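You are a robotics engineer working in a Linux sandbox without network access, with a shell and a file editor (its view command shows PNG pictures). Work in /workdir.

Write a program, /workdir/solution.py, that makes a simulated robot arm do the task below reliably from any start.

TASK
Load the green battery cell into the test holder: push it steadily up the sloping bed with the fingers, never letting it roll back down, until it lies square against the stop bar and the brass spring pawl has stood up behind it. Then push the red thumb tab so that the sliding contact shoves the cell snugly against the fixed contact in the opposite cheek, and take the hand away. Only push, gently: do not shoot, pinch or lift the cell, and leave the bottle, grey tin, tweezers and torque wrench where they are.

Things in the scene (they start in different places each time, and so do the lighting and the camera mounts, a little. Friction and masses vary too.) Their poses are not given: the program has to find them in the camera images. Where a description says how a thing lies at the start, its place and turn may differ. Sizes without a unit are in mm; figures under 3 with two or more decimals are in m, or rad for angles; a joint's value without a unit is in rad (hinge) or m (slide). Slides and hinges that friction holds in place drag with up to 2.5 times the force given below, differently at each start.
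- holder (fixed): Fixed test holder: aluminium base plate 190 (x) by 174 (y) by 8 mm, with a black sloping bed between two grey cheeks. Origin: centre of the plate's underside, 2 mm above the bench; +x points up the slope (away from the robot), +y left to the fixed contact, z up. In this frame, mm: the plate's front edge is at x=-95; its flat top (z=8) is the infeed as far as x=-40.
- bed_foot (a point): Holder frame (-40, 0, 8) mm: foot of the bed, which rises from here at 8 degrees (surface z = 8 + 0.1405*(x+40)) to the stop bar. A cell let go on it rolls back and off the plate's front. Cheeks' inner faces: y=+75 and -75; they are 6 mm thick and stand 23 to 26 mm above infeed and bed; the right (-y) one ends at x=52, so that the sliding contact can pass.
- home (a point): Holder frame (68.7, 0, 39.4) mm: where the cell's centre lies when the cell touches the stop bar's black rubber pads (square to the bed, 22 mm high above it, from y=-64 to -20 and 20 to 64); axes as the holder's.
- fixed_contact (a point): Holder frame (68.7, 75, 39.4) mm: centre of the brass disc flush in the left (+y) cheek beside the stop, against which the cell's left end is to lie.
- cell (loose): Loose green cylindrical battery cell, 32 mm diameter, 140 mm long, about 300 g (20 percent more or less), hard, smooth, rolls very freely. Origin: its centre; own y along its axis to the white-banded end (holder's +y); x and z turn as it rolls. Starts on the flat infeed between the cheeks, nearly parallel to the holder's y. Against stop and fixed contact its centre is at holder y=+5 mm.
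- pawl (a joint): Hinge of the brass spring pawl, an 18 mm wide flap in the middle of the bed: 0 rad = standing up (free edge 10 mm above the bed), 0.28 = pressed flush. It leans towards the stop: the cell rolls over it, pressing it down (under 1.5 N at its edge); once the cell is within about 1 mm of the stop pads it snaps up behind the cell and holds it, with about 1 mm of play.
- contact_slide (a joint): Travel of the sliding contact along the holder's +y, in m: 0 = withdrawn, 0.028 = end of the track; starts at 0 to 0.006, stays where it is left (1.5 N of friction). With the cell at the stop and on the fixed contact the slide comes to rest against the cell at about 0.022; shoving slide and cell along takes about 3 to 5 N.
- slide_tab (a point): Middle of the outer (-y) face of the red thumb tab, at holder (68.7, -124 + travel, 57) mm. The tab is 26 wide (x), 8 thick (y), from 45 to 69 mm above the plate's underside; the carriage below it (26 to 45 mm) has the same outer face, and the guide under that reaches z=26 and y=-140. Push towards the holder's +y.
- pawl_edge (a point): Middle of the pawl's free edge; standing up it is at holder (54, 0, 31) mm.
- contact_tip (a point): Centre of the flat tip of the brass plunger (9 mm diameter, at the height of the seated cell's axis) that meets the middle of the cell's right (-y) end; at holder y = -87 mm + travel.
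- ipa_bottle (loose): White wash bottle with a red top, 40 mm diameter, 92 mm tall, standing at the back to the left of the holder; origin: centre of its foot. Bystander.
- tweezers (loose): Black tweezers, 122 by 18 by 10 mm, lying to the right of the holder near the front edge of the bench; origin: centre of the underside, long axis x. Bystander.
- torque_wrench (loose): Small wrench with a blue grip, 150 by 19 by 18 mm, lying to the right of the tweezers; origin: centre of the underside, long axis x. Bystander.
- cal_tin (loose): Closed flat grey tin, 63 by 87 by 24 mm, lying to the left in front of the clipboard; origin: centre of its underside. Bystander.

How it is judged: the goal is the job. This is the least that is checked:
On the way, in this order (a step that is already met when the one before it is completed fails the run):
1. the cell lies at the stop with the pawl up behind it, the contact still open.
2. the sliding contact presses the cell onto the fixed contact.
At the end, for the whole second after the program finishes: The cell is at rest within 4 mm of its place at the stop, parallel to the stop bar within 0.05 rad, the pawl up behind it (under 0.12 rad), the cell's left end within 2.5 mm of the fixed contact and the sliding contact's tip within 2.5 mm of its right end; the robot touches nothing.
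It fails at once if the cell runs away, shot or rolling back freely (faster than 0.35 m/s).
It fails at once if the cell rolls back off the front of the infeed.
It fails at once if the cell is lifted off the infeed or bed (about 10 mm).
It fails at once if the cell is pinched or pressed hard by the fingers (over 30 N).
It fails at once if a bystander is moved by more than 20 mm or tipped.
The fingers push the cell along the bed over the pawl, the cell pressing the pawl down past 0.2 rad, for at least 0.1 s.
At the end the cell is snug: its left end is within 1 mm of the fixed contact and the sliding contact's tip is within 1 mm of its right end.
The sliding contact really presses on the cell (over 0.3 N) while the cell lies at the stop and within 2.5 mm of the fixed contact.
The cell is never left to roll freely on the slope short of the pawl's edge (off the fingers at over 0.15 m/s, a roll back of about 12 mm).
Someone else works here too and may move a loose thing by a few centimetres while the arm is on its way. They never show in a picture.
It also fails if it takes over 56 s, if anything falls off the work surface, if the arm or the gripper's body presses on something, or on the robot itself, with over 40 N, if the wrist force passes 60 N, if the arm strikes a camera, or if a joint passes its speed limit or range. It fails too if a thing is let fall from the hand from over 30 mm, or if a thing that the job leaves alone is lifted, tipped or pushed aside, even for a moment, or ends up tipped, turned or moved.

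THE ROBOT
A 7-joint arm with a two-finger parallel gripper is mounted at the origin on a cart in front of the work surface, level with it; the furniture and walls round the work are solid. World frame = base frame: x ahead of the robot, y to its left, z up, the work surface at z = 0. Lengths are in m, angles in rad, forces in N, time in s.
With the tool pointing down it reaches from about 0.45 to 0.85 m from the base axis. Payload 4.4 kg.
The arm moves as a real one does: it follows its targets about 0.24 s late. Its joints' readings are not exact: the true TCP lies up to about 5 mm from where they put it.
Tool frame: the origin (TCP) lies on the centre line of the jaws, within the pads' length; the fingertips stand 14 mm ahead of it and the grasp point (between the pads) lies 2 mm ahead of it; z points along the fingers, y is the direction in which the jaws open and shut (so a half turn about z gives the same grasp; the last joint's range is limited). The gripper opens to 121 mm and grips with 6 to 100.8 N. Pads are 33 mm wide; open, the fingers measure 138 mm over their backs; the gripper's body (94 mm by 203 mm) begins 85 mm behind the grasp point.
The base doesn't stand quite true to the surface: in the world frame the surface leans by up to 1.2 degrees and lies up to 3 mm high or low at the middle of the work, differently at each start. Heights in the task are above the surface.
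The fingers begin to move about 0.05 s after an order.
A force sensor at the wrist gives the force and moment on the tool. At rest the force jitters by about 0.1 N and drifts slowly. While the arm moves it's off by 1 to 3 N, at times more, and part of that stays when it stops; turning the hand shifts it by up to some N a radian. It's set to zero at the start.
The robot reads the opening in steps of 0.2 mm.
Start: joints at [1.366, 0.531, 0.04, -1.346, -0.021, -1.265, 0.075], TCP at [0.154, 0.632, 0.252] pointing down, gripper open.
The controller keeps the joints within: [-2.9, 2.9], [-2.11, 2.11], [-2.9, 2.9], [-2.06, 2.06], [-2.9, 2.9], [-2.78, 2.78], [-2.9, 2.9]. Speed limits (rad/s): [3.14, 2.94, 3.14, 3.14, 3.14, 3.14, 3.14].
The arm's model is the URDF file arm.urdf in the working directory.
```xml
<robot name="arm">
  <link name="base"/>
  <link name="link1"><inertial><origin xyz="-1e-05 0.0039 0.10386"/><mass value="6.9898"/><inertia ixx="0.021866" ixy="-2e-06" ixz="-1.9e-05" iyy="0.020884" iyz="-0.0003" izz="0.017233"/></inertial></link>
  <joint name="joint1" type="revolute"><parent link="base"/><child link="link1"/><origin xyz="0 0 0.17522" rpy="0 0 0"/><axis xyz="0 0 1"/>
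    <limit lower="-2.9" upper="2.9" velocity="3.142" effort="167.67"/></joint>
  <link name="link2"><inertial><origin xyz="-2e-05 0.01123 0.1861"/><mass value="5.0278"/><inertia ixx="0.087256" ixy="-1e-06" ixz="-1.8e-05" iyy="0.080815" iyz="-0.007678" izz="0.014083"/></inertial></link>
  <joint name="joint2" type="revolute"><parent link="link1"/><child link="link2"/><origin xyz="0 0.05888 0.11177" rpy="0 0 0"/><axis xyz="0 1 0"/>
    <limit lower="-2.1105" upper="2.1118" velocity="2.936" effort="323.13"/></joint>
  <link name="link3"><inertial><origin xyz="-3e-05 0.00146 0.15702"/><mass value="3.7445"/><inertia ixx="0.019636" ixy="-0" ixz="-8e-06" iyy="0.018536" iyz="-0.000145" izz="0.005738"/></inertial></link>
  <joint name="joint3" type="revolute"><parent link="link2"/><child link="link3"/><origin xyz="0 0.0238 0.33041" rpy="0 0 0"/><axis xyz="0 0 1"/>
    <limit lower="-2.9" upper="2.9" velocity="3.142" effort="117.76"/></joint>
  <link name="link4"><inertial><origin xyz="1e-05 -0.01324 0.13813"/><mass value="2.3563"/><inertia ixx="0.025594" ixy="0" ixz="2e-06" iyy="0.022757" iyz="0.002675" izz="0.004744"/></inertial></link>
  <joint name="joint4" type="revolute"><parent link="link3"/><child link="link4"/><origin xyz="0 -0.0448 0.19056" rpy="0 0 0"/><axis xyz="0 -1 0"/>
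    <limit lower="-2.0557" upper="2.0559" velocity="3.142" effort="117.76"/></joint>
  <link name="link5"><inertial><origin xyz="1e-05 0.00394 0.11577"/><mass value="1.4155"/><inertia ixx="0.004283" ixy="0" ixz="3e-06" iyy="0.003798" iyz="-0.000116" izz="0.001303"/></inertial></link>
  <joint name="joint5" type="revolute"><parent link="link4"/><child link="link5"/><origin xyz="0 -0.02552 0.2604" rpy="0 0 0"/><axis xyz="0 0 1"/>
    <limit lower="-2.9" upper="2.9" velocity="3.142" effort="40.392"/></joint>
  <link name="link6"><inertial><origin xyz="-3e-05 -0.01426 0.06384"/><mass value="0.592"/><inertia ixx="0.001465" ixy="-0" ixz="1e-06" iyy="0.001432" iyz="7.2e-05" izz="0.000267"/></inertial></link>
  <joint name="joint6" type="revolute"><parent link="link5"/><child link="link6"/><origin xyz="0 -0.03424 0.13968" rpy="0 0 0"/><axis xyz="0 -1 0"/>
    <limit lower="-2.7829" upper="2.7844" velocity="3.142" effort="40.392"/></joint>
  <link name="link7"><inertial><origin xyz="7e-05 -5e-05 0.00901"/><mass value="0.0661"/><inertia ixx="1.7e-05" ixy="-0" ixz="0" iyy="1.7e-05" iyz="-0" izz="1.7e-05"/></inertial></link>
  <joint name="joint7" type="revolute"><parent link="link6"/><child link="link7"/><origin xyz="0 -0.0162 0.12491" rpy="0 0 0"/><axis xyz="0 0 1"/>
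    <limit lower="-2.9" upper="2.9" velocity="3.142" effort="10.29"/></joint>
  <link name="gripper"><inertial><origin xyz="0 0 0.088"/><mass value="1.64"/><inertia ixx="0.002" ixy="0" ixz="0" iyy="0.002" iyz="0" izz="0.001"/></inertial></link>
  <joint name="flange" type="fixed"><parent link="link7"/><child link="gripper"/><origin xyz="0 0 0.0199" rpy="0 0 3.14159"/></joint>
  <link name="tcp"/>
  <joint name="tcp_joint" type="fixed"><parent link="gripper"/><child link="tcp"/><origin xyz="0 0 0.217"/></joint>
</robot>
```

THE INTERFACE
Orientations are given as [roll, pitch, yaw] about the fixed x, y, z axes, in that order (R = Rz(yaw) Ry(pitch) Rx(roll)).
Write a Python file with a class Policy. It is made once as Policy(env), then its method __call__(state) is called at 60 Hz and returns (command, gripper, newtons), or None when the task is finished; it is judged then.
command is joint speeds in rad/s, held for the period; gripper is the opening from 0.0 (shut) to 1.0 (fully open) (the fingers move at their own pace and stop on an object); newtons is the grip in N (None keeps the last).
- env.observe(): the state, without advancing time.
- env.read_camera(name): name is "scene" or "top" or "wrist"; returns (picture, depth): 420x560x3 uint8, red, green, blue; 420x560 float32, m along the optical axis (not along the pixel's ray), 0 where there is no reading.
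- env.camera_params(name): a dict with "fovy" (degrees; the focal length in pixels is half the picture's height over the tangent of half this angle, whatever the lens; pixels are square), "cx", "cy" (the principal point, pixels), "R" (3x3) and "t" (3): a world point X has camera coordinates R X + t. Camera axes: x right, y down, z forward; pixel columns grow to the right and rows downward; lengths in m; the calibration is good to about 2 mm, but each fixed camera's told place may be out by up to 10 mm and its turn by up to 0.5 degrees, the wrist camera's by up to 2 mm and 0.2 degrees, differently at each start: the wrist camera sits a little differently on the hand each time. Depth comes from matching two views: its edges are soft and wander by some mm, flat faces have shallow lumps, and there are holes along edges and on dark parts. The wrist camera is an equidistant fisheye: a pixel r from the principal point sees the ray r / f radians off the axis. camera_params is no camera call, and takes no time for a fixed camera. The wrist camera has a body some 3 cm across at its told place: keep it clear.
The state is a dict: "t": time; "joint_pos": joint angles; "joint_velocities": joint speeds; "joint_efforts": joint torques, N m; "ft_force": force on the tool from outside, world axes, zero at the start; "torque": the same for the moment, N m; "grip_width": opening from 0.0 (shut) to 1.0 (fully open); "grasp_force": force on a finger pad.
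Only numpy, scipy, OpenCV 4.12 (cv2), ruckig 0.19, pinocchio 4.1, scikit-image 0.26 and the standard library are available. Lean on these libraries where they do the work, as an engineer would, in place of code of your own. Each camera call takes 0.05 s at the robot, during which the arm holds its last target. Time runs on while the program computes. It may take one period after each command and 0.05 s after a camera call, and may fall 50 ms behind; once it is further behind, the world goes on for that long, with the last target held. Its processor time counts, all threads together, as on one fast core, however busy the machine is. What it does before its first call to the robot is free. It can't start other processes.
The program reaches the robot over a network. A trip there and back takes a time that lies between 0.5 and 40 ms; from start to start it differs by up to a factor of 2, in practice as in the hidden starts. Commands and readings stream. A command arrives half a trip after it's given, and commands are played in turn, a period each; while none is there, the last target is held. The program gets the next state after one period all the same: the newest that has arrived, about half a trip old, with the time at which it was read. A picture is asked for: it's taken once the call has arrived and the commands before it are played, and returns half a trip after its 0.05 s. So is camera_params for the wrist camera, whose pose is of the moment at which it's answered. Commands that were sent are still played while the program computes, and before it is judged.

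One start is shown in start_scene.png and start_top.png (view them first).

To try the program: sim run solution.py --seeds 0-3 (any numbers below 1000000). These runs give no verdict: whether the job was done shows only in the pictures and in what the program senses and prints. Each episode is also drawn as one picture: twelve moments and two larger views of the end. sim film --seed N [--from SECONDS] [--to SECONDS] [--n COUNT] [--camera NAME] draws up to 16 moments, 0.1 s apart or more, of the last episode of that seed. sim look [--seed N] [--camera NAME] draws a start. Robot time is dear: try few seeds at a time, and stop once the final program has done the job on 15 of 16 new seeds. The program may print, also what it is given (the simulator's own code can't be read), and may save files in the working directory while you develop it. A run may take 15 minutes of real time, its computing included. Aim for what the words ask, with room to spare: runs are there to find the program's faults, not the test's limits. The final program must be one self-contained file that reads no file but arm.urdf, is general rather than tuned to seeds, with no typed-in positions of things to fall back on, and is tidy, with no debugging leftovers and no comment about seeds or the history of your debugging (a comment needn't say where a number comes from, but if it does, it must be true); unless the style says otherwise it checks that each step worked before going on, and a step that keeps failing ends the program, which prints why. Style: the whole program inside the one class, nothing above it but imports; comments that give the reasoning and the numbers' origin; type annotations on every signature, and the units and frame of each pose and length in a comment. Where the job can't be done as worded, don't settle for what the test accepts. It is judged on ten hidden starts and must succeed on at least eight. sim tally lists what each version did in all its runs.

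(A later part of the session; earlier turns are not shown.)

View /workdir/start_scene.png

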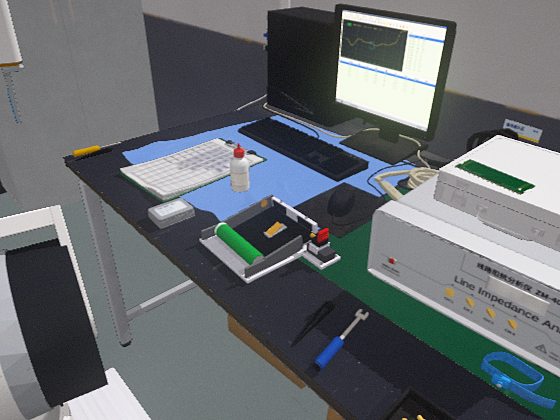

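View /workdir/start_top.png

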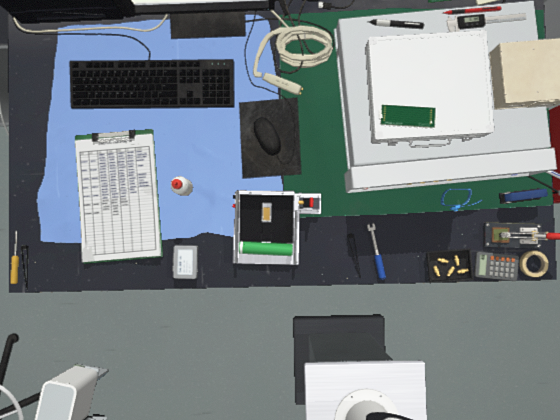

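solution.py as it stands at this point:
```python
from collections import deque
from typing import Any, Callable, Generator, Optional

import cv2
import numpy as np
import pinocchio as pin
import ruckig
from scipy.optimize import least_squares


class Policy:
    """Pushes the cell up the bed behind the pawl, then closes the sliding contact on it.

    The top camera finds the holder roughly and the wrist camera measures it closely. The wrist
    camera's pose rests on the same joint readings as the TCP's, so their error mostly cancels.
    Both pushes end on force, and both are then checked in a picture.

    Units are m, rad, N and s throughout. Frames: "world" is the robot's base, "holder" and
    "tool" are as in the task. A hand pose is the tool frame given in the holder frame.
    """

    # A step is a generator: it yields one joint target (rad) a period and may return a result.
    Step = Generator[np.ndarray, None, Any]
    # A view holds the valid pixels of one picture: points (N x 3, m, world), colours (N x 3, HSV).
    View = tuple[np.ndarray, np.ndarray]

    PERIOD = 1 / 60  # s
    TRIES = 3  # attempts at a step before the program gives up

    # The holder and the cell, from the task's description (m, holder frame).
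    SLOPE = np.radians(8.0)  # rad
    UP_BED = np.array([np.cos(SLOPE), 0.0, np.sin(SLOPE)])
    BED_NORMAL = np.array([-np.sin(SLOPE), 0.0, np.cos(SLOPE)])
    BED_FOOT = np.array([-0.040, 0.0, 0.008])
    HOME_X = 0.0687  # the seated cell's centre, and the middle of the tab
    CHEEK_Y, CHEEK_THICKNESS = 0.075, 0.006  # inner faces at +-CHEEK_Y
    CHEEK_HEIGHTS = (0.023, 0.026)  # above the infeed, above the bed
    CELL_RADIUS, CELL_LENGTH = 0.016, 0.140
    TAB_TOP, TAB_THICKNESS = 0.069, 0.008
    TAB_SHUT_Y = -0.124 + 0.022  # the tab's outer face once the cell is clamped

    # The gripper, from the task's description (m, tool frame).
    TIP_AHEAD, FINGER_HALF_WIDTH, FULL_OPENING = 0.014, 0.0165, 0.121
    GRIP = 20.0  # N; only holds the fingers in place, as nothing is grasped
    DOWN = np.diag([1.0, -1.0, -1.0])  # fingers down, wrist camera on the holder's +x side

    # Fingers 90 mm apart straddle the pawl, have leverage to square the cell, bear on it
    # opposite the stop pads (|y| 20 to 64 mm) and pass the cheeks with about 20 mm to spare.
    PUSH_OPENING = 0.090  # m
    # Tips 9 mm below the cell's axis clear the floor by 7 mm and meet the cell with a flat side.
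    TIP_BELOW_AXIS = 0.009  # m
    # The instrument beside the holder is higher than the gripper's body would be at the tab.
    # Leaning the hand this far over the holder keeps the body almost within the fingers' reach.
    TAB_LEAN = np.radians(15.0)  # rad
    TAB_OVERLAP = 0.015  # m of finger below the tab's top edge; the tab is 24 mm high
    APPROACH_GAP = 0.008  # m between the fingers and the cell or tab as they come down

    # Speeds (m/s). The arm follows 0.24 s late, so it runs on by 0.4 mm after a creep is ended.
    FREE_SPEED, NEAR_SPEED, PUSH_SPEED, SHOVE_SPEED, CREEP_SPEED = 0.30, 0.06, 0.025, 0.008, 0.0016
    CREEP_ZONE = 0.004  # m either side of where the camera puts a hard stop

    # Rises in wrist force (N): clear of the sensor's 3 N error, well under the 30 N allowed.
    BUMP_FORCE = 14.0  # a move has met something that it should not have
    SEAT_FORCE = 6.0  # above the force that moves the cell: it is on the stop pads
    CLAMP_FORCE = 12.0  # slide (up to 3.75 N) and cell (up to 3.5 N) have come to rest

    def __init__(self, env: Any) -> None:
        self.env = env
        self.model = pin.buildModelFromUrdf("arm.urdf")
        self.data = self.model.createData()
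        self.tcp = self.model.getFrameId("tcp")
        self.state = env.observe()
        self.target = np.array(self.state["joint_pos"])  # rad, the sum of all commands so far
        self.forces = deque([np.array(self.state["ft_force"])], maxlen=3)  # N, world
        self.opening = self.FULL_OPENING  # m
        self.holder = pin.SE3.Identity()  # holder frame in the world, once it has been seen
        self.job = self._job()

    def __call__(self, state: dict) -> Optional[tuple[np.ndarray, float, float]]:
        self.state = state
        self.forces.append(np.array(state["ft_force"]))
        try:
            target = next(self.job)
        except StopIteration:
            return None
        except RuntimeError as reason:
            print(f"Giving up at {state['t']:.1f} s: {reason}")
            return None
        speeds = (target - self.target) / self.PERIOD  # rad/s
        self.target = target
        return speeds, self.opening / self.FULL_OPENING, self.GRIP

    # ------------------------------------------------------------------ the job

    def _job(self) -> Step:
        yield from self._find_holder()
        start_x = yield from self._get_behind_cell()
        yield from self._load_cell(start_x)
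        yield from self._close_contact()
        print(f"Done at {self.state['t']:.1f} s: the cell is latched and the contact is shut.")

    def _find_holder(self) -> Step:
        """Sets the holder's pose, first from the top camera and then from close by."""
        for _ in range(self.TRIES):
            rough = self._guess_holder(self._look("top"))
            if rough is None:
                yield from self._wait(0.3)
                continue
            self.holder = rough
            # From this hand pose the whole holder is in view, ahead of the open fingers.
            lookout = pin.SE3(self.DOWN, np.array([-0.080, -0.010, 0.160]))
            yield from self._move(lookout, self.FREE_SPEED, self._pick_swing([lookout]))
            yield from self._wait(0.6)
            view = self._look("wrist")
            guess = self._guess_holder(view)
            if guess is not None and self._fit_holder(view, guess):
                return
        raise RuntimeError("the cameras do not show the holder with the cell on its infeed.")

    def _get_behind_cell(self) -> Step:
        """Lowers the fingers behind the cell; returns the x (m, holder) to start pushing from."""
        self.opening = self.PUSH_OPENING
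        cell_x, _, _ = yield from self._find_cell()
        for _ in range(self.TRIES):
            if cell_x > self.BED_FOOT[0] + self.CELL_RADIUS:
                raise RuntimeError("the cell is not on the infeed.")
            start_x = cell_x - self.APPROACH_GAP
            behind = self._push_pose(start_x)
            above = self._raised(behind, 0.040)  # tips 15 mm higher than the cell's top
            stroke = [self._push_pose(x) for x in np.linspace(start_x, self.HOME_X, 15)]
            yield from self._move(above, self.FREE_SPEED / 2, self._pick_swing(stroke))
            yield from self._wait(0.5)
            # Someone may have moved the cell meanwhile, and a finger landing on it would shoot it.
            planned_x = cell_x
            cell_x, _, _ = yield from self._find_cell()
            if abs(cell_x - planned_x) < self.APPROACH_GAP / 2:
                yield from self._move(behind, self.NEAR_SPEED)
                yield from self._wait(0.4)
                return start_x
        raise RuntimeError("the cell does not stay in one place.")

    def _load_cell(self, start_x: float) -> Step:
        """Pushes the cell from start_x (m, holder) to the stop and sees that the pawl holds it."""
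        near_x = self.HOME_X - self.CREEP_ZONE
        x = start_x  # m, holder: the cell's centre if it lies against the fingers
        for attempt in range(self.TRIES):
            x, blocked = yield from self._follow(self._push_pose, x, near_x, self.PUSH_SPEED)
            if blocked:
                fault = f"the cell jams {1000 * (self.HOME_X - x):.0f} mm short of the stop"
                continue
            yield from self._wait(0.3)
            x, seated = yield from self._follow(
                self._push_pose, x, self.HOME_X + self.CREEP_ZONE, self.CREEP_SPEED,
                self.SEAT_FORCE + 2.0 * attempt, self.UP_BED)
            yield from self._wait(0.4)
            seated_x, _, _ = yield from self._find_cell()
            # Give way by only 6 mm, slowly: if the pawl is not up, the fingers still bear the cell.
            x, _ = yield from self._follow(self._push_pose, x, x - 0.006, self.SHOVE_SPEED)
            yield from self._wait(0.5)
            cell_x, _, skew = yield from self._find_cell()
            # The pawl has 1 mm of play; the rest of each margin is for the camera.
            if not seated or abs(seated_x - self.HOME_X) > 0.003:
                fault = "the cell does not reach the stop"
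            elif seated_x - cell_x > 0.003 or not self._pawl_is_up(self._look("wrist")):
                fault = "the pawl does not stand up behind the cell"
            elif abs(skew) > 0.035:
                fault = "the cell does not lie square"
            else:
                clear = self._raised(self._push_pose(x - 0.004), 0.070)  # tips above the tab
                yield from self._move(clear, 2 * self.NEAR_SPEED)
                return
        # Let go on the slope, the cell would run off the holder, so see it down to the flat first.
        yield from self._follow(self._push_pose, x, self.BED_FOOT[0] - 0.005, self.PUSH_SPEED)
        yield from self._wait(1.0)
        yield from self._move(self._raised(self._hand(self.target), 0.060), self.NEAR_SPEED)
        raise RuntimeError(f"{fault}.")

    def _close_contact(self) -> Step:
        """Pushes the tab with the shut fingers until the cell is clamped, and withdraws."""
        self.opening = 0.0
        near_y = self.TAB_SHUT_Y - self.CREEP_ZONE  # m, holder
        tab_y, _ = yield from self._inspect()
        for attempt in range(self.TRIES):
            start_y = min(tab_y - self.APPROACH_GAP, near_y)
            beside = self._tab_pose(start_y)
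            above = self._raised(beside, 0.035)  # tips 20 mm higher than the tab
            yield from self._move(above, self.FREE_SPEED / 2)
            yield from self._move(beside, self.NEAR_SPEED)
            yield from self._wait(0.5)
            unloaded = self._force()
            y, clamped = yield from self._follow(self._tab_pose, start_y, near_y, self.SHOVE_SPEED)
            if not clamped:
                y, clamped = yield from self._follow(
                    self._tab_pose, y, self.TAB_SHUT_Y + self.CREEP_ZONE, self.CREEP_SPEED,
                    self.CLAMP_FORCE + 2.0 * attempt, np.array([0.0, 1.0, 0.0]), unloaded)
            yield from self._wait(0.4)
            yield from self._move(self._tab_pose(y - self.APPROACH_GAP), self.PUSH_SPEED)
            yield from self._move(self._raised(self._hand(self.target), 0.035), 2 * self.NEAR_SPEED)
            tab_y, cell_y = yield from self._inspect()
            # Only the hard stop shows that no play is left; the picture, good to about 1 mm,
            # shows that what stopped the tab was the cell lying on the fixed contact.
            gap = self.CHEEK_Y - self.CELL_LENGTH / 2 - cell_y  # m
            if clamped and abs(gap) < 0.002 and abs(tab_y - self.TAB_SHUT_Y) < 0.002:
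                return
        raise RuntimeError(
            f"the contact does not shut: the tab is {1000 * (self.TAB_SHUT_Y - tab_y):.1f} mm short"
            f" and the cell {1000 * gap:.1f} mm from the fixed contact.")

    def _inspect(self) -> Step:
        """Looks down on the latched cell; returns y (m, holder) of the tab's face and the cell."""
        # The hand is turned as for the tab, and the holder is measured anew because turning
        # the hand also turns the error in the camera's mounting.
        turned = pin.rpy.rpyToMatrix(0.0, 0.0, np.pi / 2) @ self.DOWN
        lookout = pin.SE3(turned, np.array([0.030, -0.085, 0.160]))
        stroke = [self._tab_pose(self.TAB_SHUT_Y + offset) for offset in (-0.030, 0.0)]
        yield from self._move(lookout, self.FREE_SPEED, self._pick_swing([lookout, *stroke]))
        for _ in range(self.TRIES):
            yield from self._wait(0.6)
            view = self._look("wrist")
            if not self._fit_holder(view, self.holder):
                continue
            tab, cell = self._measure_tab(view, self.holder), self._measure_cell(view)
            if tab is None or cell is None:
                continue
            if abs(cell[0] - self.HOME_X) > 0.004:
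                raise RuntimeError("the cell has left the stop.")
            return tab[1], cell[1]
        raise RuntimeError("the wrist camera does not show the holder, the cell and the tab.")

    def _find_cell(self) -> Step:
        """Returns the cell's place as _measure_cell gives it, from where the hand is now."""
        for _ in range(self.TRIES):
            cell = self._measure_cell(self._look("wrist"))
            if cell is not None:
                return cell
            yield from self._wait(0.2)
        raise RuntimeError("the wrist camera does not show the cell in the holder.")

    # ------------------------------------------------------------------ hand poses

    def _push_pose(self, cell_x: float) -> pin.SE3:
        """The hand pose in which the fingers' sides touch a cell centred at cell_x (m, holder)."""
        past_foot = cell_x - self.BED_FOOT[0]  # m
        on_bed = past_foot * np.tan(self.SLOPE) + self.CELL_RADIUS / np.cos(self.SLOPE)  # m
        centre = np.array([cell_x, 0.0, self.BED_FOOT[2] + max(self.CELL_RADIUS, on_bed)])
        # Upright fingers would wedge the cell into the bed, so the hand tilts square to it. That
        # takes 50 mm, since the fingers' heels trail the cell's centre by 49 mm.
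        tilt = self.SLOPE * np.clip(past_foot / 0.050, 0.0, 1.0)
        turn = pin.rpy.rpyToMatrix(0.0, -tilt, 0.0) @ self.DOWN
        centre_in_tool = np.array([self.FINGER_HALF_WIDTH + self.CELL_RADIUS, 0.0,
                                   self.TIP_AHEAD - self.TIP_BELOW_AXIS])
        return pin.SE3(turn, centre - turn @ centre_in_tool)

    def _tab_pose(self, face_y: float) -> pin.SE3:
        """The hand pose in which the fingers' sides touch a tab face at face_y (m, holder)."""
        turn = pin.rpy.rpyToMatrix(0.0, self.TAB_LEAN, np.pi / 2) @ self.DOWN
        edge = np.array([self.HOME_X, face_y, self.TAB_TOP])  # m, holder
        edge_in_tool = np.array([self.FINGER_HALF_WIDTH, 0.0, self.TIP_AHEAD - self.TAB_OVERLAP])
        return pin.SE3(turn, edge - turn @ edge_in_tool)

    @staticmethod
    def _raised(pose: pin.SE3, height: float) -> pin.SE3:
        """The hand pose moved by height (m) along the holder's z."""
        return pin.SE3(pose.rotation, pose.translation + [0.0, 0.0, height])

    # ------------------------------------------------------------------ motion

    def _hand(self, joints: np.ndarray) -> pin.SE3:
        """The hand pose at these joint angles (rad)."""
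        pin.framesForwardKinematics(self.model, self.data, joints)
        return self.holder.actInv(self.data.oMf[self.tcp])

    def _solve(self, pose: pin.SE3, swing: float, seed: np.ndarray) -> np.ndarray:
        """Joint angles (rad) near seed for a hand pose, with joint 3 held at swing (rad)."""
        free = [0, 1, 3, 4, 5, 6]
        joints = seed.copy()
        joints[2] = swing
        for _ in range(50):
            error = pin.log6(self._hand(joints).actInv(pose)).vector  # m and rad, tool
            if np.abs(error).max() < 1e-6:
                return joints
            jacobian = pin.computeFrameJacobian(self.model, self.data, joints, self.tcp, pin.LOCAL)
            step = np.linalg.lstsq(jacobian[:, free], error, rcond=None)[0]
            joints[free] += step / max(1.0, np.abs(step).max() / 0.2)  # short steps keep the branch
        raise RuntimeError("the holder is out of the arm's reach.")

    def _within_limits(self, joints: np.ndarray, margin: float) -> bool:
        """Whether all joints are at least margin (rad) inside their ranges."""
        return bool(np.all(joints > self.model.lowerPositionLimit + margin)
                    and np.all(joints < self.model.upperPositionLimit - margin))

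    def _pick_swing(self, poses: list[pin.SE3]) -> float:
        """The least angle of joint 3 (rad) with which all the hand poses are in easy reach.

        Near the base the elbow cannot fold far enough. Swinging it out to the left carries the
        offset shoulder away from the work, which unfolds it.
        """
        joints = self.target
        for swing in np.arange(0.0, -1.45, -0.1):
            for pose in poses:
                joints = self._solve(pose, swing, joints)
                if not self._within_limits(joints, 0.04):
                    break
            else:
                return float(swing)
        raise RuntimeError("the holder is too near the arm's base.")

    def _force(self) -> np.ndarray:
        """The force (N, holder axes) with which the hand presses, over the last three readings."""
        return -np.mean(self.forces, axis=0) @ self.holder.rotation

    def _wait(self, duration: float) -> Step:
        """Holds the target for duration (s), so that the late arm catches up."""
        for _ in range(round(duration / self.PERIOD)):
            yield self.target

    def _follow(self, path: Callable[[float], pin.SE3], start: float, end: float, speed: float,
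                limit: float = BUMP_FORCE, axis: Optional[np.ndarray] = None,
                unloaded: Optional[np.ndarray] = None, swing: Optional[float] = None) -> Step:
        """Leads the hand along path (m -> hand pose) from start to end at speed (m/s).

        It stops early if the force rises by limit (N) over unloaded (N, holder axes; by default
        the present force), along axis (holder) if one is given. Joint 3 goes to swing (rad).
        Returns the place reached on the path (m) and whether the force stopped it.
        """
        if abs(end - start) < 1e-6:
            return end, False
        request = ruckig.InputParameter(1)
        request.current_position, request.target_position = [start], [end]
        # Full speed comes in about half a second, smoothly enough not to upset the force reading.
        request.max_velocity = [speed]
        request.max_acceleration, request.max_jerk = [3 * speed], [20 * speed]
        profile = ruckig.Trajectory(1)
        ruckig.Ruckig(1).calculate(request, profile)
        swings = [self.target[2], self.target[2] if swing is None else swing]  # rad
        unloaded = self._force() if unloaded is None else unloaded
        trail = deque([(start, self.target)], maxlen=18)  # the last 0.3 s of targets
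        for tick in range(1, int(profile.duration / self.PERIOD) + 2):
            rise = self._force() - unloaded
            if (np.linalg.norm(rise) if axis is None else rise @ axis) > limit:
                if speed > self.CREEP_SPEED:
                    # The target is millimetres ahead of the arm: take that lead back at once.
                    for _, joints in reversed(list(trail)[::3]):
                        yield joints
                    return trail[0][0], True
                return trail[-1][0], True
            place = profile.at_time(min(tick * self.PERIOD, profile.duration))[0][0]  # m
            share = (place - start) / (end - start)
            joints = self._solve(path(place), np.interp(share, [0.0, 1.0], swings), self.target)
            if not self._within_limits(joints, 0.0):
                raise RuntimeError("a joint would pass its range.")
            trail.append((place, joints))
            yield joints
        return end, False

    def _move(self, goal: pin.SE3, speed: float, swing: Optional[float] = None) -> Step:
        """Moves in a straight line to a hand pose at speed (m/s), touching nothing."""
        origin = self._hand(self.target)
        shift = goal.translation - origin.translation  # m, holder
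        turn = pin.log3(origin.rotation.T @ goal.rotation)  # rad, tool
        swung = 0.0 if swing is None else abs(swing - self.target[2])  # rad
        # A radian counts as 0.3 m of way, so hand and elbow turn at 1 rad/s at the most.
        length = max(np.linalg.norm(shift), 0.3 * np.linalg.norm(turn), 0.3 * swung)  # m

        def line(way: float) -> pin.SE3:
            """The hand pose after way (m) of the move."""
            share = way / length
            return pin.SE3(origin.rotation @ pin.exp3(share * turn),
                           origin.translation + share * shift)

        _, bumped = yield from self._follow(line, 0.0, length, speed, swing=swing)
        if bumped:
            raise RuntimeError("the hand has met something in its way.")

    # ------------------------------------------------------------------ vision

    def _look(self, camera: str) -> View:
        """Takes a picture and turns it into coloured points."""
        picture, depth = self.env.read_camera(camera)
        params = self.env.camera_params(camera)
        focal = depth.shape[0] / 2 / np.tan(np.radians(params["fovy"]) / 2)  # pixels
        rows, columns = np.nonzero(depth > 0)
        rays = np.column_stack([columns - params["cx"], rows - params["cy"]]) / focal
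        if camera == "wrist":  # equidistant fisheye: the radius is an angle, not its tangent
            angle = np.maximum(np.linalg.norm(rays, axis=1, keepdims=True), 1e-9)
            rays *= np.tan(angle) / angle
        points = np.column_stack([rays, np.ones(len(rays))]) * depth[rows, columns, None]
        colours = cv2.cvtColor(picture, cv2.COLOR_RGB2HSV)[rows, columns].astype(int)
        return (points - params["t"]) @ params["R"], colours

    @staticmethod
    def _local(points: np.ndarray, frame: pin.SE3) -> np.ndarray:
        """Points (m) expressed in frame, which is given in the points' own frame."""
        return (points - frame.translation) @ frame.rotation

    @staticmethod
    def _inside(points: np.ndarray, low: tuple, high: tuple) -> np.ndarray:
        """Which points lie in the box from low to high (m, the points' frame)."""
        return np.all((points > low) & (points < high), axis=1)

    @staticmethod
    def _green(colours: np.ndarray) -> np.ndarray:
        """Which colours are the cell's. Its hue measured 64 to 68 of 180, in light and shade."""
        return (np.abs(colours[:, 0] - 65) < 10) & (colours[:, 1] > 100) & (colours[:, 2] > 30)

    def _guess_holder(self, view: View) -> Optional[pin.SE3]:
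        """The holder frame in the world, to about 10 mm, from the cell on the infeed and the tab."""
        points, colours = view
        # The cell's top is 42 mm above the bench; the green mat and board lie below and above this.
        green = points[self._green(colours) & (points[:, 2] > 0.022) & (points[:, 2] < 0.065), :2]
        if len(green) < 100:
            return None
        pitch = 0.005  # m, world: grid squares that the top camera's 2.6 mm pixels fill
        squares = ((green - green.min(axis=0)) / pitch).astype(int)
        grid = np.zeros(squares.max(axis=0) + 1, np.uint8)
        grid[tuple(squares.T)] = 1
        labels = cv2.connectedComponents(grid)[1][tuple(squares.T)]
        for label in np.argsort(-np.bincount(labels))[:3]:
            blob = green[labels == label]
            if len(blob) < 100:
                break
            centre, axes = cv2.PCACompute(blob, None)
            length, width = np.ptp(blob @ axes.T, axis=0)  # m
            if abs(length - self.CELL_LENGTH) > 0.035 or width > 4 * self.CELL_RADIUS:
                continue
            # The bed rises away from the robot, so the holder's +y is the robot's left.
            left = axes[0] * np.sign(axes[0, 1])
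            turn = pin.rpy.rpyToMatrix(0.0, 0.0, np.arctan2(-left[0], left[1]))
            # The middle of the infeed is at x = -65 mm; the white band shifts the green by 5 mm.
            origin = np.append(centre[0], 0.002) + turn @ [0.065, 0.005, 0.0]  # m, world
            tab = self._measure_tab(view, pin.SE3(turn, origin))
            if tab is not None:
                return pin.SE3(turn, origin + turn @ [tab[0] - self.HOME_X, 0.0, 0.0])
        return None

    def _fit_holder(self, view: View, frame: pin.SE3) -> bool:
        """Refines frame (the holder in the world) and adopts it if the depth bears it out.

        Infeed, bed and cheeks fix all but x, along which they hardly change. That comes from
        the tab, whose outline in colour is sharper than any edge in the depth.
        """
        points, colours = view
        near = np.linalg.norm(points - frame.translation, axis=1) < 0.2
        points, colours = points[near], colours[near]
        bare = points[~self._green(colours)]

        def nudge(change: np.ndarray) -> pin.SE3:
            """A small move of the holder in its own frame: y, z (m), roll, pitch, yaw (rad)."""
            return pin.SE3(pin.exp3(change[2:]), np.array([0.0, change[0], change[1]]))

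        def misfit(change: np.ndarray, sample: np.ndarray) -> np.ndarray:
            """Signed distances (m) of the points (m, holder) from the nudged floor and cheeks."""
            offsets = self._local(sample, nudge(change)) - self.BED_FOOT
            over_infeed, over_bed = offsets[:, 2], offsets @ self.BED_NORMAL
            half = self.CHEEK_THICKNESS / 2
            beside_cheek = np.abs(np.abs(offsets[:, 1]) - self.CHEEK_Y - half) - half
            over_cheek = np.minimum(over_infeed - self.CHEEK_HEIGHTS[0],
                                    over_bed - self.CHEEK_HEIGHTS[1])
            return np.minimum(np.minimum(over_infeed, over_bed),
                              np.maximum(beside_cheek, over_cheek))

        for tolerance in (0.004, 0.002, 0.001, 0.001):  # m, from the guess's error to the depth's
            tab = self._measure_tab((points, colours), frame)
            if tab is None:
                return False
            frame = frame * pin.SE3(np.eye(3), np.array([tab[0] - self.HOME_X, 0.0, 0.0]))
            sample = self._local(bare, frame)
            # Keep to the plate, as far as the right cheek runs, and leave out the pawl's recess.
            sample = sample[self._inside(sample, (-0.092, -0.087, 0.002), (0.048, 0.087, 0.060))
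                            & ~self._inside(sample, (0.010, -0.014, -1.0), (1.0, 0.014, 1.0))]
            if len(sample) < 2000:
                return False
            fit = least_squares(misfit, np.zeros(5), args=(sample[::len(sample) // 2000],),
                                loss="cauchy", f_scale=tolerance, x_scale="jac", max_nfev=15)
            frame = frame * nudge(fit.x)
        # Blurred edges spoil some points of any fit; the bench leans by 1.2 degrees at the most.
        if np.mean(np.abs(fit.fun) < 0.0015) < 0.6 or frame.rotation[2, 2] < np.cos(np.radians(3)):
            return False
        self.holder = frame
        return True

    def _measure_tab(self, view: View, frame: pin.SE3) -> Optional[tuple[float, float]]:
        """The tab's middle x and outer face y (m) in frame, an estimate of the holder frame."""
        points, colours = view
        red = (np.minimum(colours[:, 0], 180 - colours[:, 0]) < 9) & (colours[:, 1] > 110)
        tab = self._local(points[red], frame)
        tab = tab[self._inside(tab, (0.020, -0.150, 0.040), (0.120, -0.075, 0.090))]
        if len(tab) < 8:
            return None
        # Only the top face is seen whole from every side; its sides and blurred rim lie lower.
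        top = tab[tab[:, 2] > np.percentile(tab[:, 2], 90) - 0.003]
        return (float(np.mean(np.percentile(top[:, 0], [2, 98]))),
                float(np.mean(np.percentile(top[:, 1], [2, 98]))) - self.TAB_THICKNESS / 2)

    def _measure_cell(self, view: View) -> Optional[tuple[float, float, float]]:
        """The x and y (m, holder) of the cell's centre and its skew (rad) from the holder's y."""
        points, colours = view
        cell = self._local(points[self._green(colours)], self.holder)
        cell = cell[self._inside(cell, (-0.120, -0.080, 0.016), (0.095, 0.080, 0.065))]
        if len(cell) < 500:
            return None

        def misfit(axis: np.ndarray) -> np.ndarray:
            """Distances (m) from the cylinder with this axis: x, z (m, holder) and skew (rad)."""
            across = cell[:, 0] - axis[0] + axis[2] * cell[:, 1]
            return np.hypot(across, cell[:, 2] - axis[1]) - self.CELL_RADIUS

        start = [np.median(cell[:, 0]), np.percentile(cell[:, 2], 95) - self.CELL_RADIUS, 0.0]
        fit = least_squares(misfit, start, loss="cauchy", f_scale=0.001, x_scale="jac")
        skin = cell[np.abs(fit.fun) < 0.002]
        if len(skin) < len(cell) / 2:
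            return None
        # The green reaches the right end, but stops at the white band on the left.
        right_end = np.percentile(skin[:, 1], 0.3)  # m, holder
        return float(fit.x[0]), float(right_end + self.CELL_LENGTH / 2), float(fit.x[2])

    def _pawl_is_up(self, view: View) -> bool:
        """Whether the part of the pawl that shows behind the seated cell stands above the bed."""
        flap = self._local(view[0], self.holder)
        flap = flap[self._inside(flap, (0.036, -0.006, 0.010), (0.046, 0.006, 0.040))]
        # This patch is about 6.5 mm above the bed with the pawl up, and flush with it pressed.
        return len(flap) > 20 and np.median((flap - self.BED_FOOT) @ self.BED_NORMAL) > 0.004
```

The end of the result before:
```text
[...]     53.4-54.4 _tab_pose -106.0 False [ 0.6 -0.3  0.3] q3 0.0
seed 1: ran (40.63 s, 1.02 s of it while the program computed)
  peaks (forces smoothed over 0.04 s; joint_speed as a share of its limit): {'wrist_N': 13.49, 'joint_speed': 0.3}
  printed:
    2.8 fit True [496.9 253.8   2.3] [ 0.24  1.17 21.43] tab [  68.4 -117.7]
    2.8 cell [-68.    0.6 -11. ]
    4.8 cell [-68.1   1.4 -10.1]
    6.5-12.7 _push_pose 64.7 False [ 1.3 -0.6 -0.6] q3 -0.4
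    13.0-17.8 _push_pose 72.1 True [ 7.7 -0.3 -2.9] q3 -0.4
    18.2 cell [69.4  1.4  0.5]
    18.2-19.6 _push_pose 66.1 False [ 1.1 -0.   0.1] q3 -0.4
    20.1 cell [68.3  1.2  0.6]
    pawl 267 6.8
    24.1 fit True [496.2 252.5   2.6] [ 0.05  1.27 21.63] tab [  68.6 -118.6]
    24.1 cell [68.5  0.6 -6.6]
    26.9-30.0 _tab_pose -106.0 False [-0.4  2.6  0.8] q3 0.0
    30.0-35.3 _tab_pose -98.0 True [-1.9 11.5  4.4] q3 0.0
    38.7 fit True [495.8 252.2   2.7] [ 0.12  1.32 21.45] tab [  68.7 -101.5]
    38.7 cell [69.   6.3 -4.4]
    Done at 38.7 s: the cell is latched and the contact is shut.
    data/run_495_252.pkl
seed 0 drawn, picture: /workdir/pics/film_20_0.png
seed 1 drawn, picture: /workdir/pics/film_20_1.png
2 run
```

```bash
cd /workdir; cat > plot.py <<'E'
import pickle,sys,numpy as np,cv2
def panel(t,Y,lo,hi,step,name,W=1500,H=260):
    I=np.full((H,W,3),255,np.uint8);X=((t-t[0])/(t[-1]-t[0])*(W-1)).astype(int)
    for s in range(int(t[0])+1,int(t[-1])+1):
        x=int((s-t[0])/(t[-1]-t[0])*(W-1));I[:,x]=225;cv2.putText(I,str(s),(x,H-3),0,.35,(0,0,0))
    for v in np.arange(lo,hi,step):
        y=int((hi-v)/(hi-lo)*(H-1));I[y]=225;cv2.putText(I,f'{v:g}',(0,y),0,.35,(0,0,0))
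    for y,c in zip(Y.T,[(0,0,255),(0,160,0),(255,0,0)]):
        cv2.polylines(I,[np.c_[X,(hi-y)/(hi-lo)*(H-1)].astype(np.int32)],0,c)
    cv2.putText(I,name,(40,15),0,.5,(0,0,0));return I
out=[]
for f in sys.argv[1:]:
    L,M,V=pickle.load(open(f,'rb'));L=L[L[:,0]>4];t=L[:,0]
    out+=[panel(t,L[:,7:10],-8,18,2,f+' force xyz'),panel(t,(L[:,1:4]-L[:,4:7])*1000,-8,8,2,'target-measured mm')]
cv2.imwrite('pics/plot.png',np.vstack(out))
E
python3 plot.py data/run_495_252.pkl
```

View /workdir/pics/plot.png

View /workdir/pics/film_20_1.png

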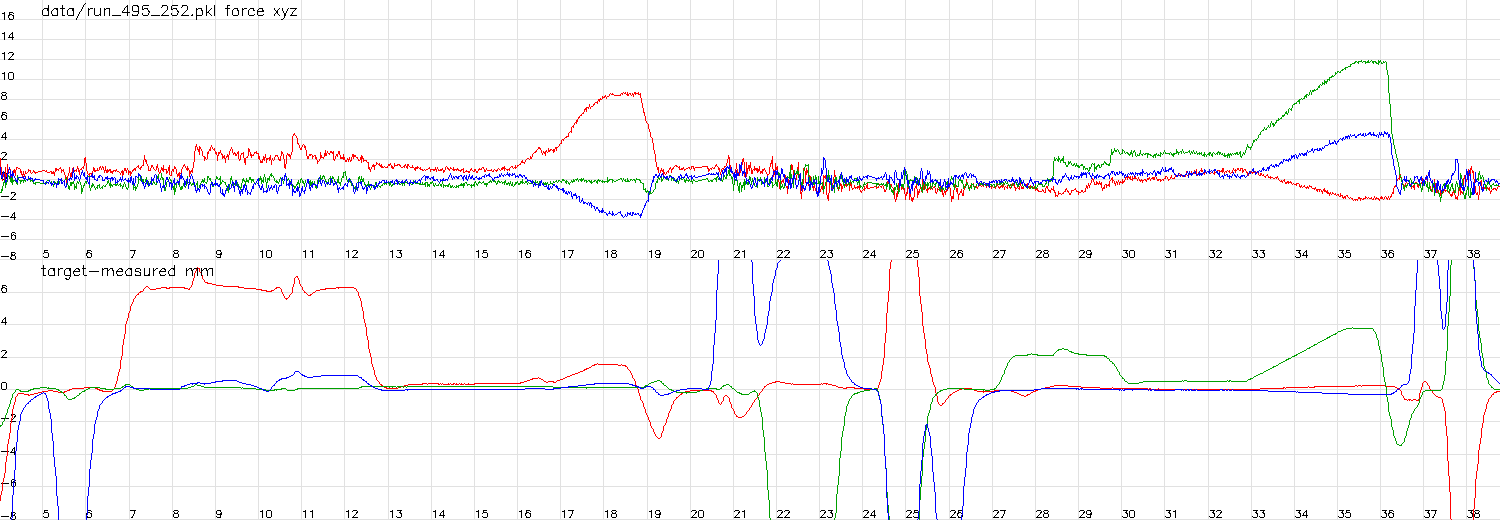

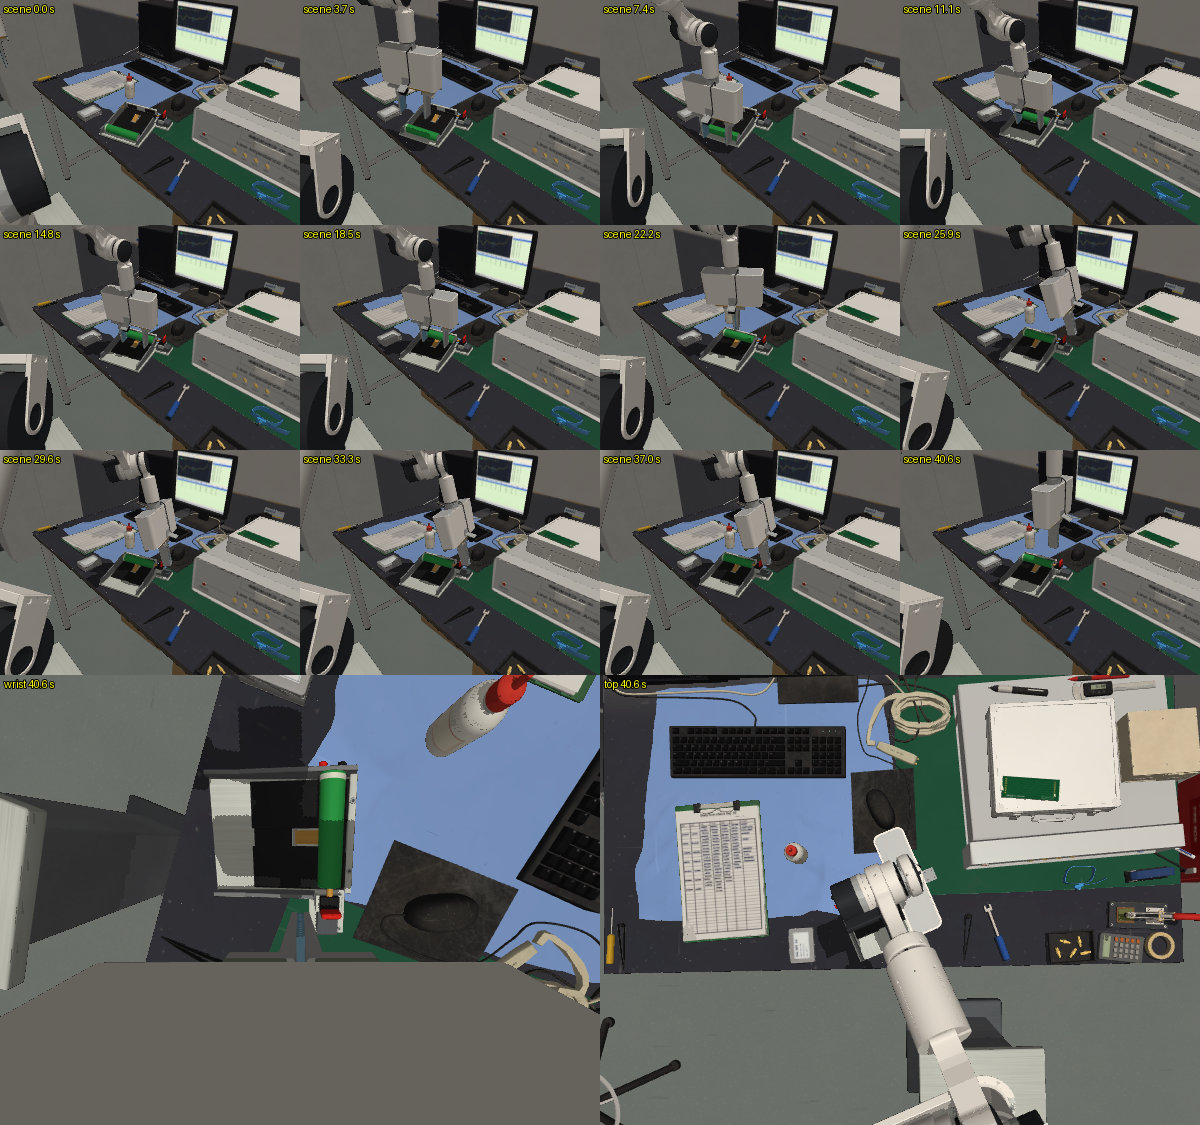

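```bash
cd /workdir; python3 - <<'E'
s=open('solution.py').read()
def rep(a,b):
    global s
    assert s.count(a)==1,a
    s=s.replace(a,b)
rep('''    # Speeds (m/s). The arm follows 0.24 s late, so it runs on by 0.4 mm after a creep is ended.
    FREE_SPEED, NEAR_SPEED, PUSH_SPEED, SHOVE_SPEED, CREEP_SPEED = 0.30, 0.06, 0.025, 0.008, 0.0016
    CREEP_ZONE = 0.004  # m either side of where the camera puts a hard stop

    # Rises in wrist force (N): clear of the sensor's 3 N error, well under the 30 N allowed.
    BUMP_FORCE = 14.0  # a move has met something that it should not have
    SEAT_FORCE = 6.0  # above the force that moves the cell: it is on the stop pads
    CLAMP_FORCE = 12.0  # slide (up to 3.75 N) and cell (up to 3.5 N) have come to rest
''','''    # Speeds (m/s). The arm follows 0.24 s late and was measured to give by about 1 mm for 3 N,
    # so the force rises by only some 2 N more after a creep is ended.
    FREE_SPEED, NEAR_SPEED, PUSH_SPEED, SHOVE_SPEED, CREEP_SPEED = 0.30, 0.06, 0.025, 0.010, 0.003
    CREEP_BEFORE = 0.003  # m before a hard stop at which the creep begins: the camera's error
    CREEP_BEYOND = 0.010  # m past it at which the creep gives up: that error and the arm's give

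    # Rises in wrist force (N): clear of the sensor's 3 N error, well under the 30 N allowed.
    BUMP_FORCE = 12.0  # a move has met something that it should not have
    SEAT_FORCE = 5.0  # over the force that moves the cell: it is on the stop pads
    CLAMP_FORCE = 10.0  # more than slide (up to 3.75 N) and cell (up to 3.5 N) can drag with
''')
rep('''    TRIES = 3  # attempts at a step before the program gives up
''','''    TRIES = 3  # attempts at a step before the program gives up
    LAST_TAB_TRY = 43.0  # s; a later try at the tab might not end within the 56 s allowed
''')
rep("near_x = self.HOME_X - self.CREEP_ZONE\n","near_x = self.HOME_X - self.CREEP_BEFORE  # m, holder\n")
rep('''short of the stop"
                continue
            yield from self._wait(0.3)
''','''short of the stop"
                x, _ = yield from self._follow(self._push_pose, x, x - 0.004, self.SHOVE_SPEED)
                yield from self._wait(0.4)
                continue
''')
rep("self.HOME_X + self.CREEP_ZONE","self.HOME_X + self.CREEP_BEYOND")
rep('''            # Give way by only 6 mm, slowly: if the pawl is not up, the fingers still bear the cell.
            x, _ = yield from self._follow(self._push_pose, x, x - 0.006, self.SHOVE_SPEED)
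''','''            # Give way by only 8 mm, slowly: if the pawl is not up, the fingers still bear the cell.
            x, _ = yield from self._follow(self._push_pose, x, x - 0.008, self.SHOVE_SPEED)
''')
rep("self.TAB_SHUT_Y - self.CREEP_ZONE","self.TAB_SHUT_Y - self.CREEP_BEFORE")
rep("self.TAB_SHUT_Y + self.CREEP_ZONE","self.TAB_SHUT_Y + self.CREEP_BEYOND")
rep('''            yield from self._move(self._tab_pose(y - self.APPROACH_GAP), self.PUSH_SPEED)
            yield from self._move(self._raised(self._hand(self.target), 0.035), 2 * self.NEAR_SPEED)
''','''            # Unload and get clear of the tab before rising, so as not to drag on it.
            y, _ = yield from self._follow(self._tab_pose, y, y - 0.010, self.PUSH_SPEED,
                                           axis=inward)
            yield from self._wait(0.2)
            yield from self._move(self._raised(self._tab_pose(y), 0.035), 2 * self.NEAR_SPEED)
''')
rep("np.array([0.0, 1.0, 0.0]), unloaded)","inward, unloaded)")
rep('''        tab_y, _ = yield from self._inspect()
''','''        inward = np.array([0.0, 1.0, 0.0])  # holder
        tab_y, _ = yield from self._inspect()
''')
rep('''< 0.002:
                return
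''','''< 0.002:
                return
            if self.state["t"] > self.LAST_TAB_TRY:
                break
''')
rep("list(trail)[::3]","list(trail)[::2]")
rep('''            x, _ = yield from self._follow(self._push_pose, x, x - 0.008, self.SHOVE_SPEED)
''','''            x, _ = yield from self._follow(self._push_pose, x, x - 0.008, self.SHOVE_SPEED,
                                           axis=self.UP_BED)
''')
rep('''                x, _ = yield from self._follow(self._push_pose, x, x - 0.004, self.SHOVE_SPEED)
''','''                x, _ = yield from self._follow(self._push_pose, x, x - 0.004, self.SHOVE_SPEED,
                                               axis=self.UP_BED)
''')
rep("np.percentile(skin[:, 1], 0.3)","np.percentile(skin[:, 1], 0.1)")
open('solution.py','w').write(s)
E
cat solution.py devtail.py > dev.py; sim run dev.py --seeds 2-5
```

```text
seed 2: ran (45.38 s, 0.82 s of it while the program computed)
  peaks (forces smoothed over 0.04 s; joint_speed as a share of its limit): {'wrist_N': 13.12, 'joint_speed': 0.38}
  printed:
    2.8 fit True [538.3 282.7   2.5] [ 0.65 -0.04 -1.05] tab [  69.  -121.2]
    2.8 cell [-60.6   2.3 -43.4]
    4.7 cell [-60.8   2.3 -41.1]
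    6.4-12.2 _push_pose 65.7 False [0.3 0.7 0.1] q3 0.0
    12.2-14.7 _push_pose 72.2 True [ 5.7  0.2 -2.2] q3 0.0
    15.1 cell [69.6  2.3 -0.1]
    15.1-16.5 _push_pose 64.2 False [0.2 0.2 0.3] q3 0.0
    17.0 cell [68.7  1.9  1.2]
    pawl 276 5.8
    20.9 fit True [540.6 283.3   2.4] [ 0.61 -0.06 -0.79] tab [  68.5 -121.3]
    20.9 cell [68.1  0.9 -3.9]
    23.8-26.8 _tab_pose -105.0 False [-0.   5.7 -0.2] q3 0.0
    26.8-29.2 _tab_pose -98.4 True [-1.9 10.4 -1.6] q3 0.0
    29.6-30.5 _tab_pose -108.4 False [0.4 0.5 0. ] q3 0.0
    32.9 fit True [540.1 283.5   2.5] [ 0.68 -0.   -0.89] tab [  68.7 -101.3]
    32.9 cell [68.6  2.1 -4. ]
    35.6-36.6 _tab_pose -105.0 False [ 0.3  0.  -0.2] q3 0.0
    36.6-40.2 _tab_pose -94.9 True [-1.9 12.3  1.9] q3 0.0
    40.6-41.5 _tab_pose -104.9 False [0.  0.3 0.4] q3 0.0
    43.8 fit True [540.8 283.3   2.6] [ 0.67 -0.14 -1.05] tab [  68.8 -100.9]
    43.8 cell [68.1  2.5 -0.8]
    Giving up at 43.8 s: the contact does not shut: the tab is -1.1 mm short and the cell 2.5 mm from the fixed contact.
    data/run_540_283.pkl
seed 3: ran (44.75 s, 0.92 s of it while the program computed)
  peaks (forces smoothed over 0.04 s; joint_speed as a share of its limit): {'wrist_N': 14.27, 'joint_speed': 0.3}
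  printed:
    2.9 fit True [ 5.141e+02  2.471e+02 -4.000e-01] [ 0.   -1.02 12.14] tab [  68.3 -118.8]
    2.9 cell [-73.5   0.7 -40.9]
    5.1 cell [-73.6   0.8 -39.4]
    6.8-13.2 _push_pose 65.7 False [0.2 0.3 0.5] q3 -0.4
    13.2-15.2 _push_pose 71.0 True [ 5.7 -0.1 -1.4] q3 -0.4
    15.6 cell [69.2 -0.  -3.9]
    15.6-17.0 _push_pose 63.0 False [ 0.3 -0.2  0.3] q3 -0.4
    17.5 cell [68.1 -0.1 -4. ]
    pawl 279 6.7
    21.5 fit True [ 5.135e+02  2.481e+02 -2.000e-01] [-0.16 -0.9  12.08] tab [  68.6 -118.5]
    21.5 cell [68.2 -0.3 -4.6]
    24.3-26.9 _tab_pose -105.0 False [-0.6  3.3  0.5] q3 -0.0
    26.9-29.3 _tab_pose -98.8 True [-2.7  9.8  2.5] q3 -0.0
    29.7-30.6 _tab_pose -108.8 False [0.3 0.5 0.8] q3 -0.0
    32.9 fit True [ 5.133e+02  2.481e+02 -1.000e-01] [-0.08 -0.85 11.91] tab [  68.7 -101.7]
    32.9 cell [68.3  3.  -0.9]
    35.7-36.7 _tab_pose -105.0 False [0.2 0.1 0.1] q3 0.0
    36.7-39.5 _tab_pose -97.1 True [-3.1 12.2  3.7] q3 0.0
    39.9-40.8 _tab_pose -107.1 False [ 0.3 -0.2 -0.2] q3 0.0
    43.2 fit True [513.9 248.2   0. ] [-0.07 -0.89 11.81] tab [  68.8 -101.5]
    43.2 cell [67.7  2.9  1.4]
    Giving up at 43.2 s: the contact does not shut: the tab is -0.5 mm short and the cell 2.1 mm from the fixed contact.
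    data/run_513_248.pkl
seed 4: ran (33.4 s, 0.68 s of it while the program computed)
  peaks (forces smoothed over 0.04 s; joint_speed as a share of its limit): {'wrist_N': 11.4, 'joint_speed': 0.38}
  printed:
    2.7 fit True [498.8 284.    4.4] [-0.27  0.91 -1.05] tab [  69. -120.]
    2.7 cell [-60.2  -0.3 -29.4]
    4.6 cell [-60.2   0.1 -28.7]
    6.3-12.1 _push_pose 65.7 False [-0.4 -1.1  0.2] q3 0.0
    12.1-14.1 _push_pose 70.9 True [ 5.3 -2.  -2.1] q3 0.0
    14.5 cell [70.3  0.   1.2]
    14.5-15.9 _push_pose 62.9 False [-0.3 -0.9 -0.1] q3 0.0
    16.4 cell [69.3  0.1  1.4]
    pawl 285 6.1
    20.4 fit True [498.8 285.2   4.5] [-0.42  0.89 -1.03] tab [  68.8 -120. ]
    20.4 cell [68.   0.  -0.3]
    23.2-26.0 _tab_pose -105.0 False [-1.   2.4 -0.9] q3 0.0
    26.0-28.1 _tab_pose -99.3 True [-2.8 10.  -1.1] q3 0.0
    28.5-29.4 _tab_pose -109.3 False [-0.4 -0.1 -0.2] q3 0.0
    31.8 fit True [498.3 285.3   4.6] [-0.43  0.92 -0.97] tab [  68.9 -101.2]
    31.8 cell [68.5  3.9  0. ]
    Done at 31.8 s: the cell is latched and the contact is shut.
    data/run_498_285.pkl
seed 5: ran (43.58 s, 0.87 s of it while the program computed)
  peaks (forces smoothed over 0.04 s; joint_speed as a share of its limit): {'wrist_N': 13.48, 'joint_speed': 0.37}
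  printed:
    3.0 fit True [551.1 241.3   0.9] [ 0.84 -0.03  4.29] tab [  68.6 -119.2]
    3.0 cell [-73.8   0.1 -49.4]
    4.9 cell [-73.8  -0.4 -49.9]
    6.5-12.9 _push_pose 65.7 False [-0.6  0.6  0. ] q3 0.0
    12.9-14.7 _push_pose 70.2 True [ 4.9  0.1 -2. ] q3 0.0
    15.1 cell [69.9 -0.8 -3.6]
    15.1-16.5 _push_pose 62.2 False [-1.1  0.8 -0.2] q3 0.0
    17.0 cell [68.9 -0.5 -2.3]
    pawl 270 6.4
    21.1 fit True [550.1 244.9   1. ] [0.82 0.09 4.3 ] tab [  68.7 -119.7]
    21.1 cell [68.4 -1.3 -1.5]
    23.9-26.7 _tab_pose -105.0 False [-0.7  3.6  0.2] q3 0.0
    26.7-28.5 _tab_pose -100.2 True [-2.2 10.3  1.9] q3 0.0
    28.9-29.8 _tab_pose -110.2 False [0.8 0.  0.2] q3 0.0
    32.2 fit True [550.4 245.1   1.2] [0.88 0.13 4.16] tab [  68.7 -101.9]
    32.2 cell [68.1  2.4 -0.5]
    35.0-36.0 _tab_pose -105.0 False [-0.   0.1  0.2] q3 0.0
    36.0-38.4 _tab_pose -98.4 True [-2.6 12.1  3.4] q3 0.0
    38.8-39.7 _tab_pose -108.4 False [ 0.3 -0.2 -0.1] q3 0.0
    42.1 fit True [549.9 245.1   1.1] [0.88 0.26 4.25] tab [  68.7 -101.9]
    42.1 cell [68.5  4.  -2.7]
    Done at 42.1 s: the cell is latched and the contact is shut.
    data/run_549_245.pkl
seed 2 drawn, picture: /workdir/pics/film_24_2.png
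seed 3 drawn, picture: /workdir/pics/film_24_3.png
seed 4 drawn, picture: /workdir/pics/film_24_4.png
seed 5 drawn, picture: /workdir/pics/film_24_5.png
4 run
```

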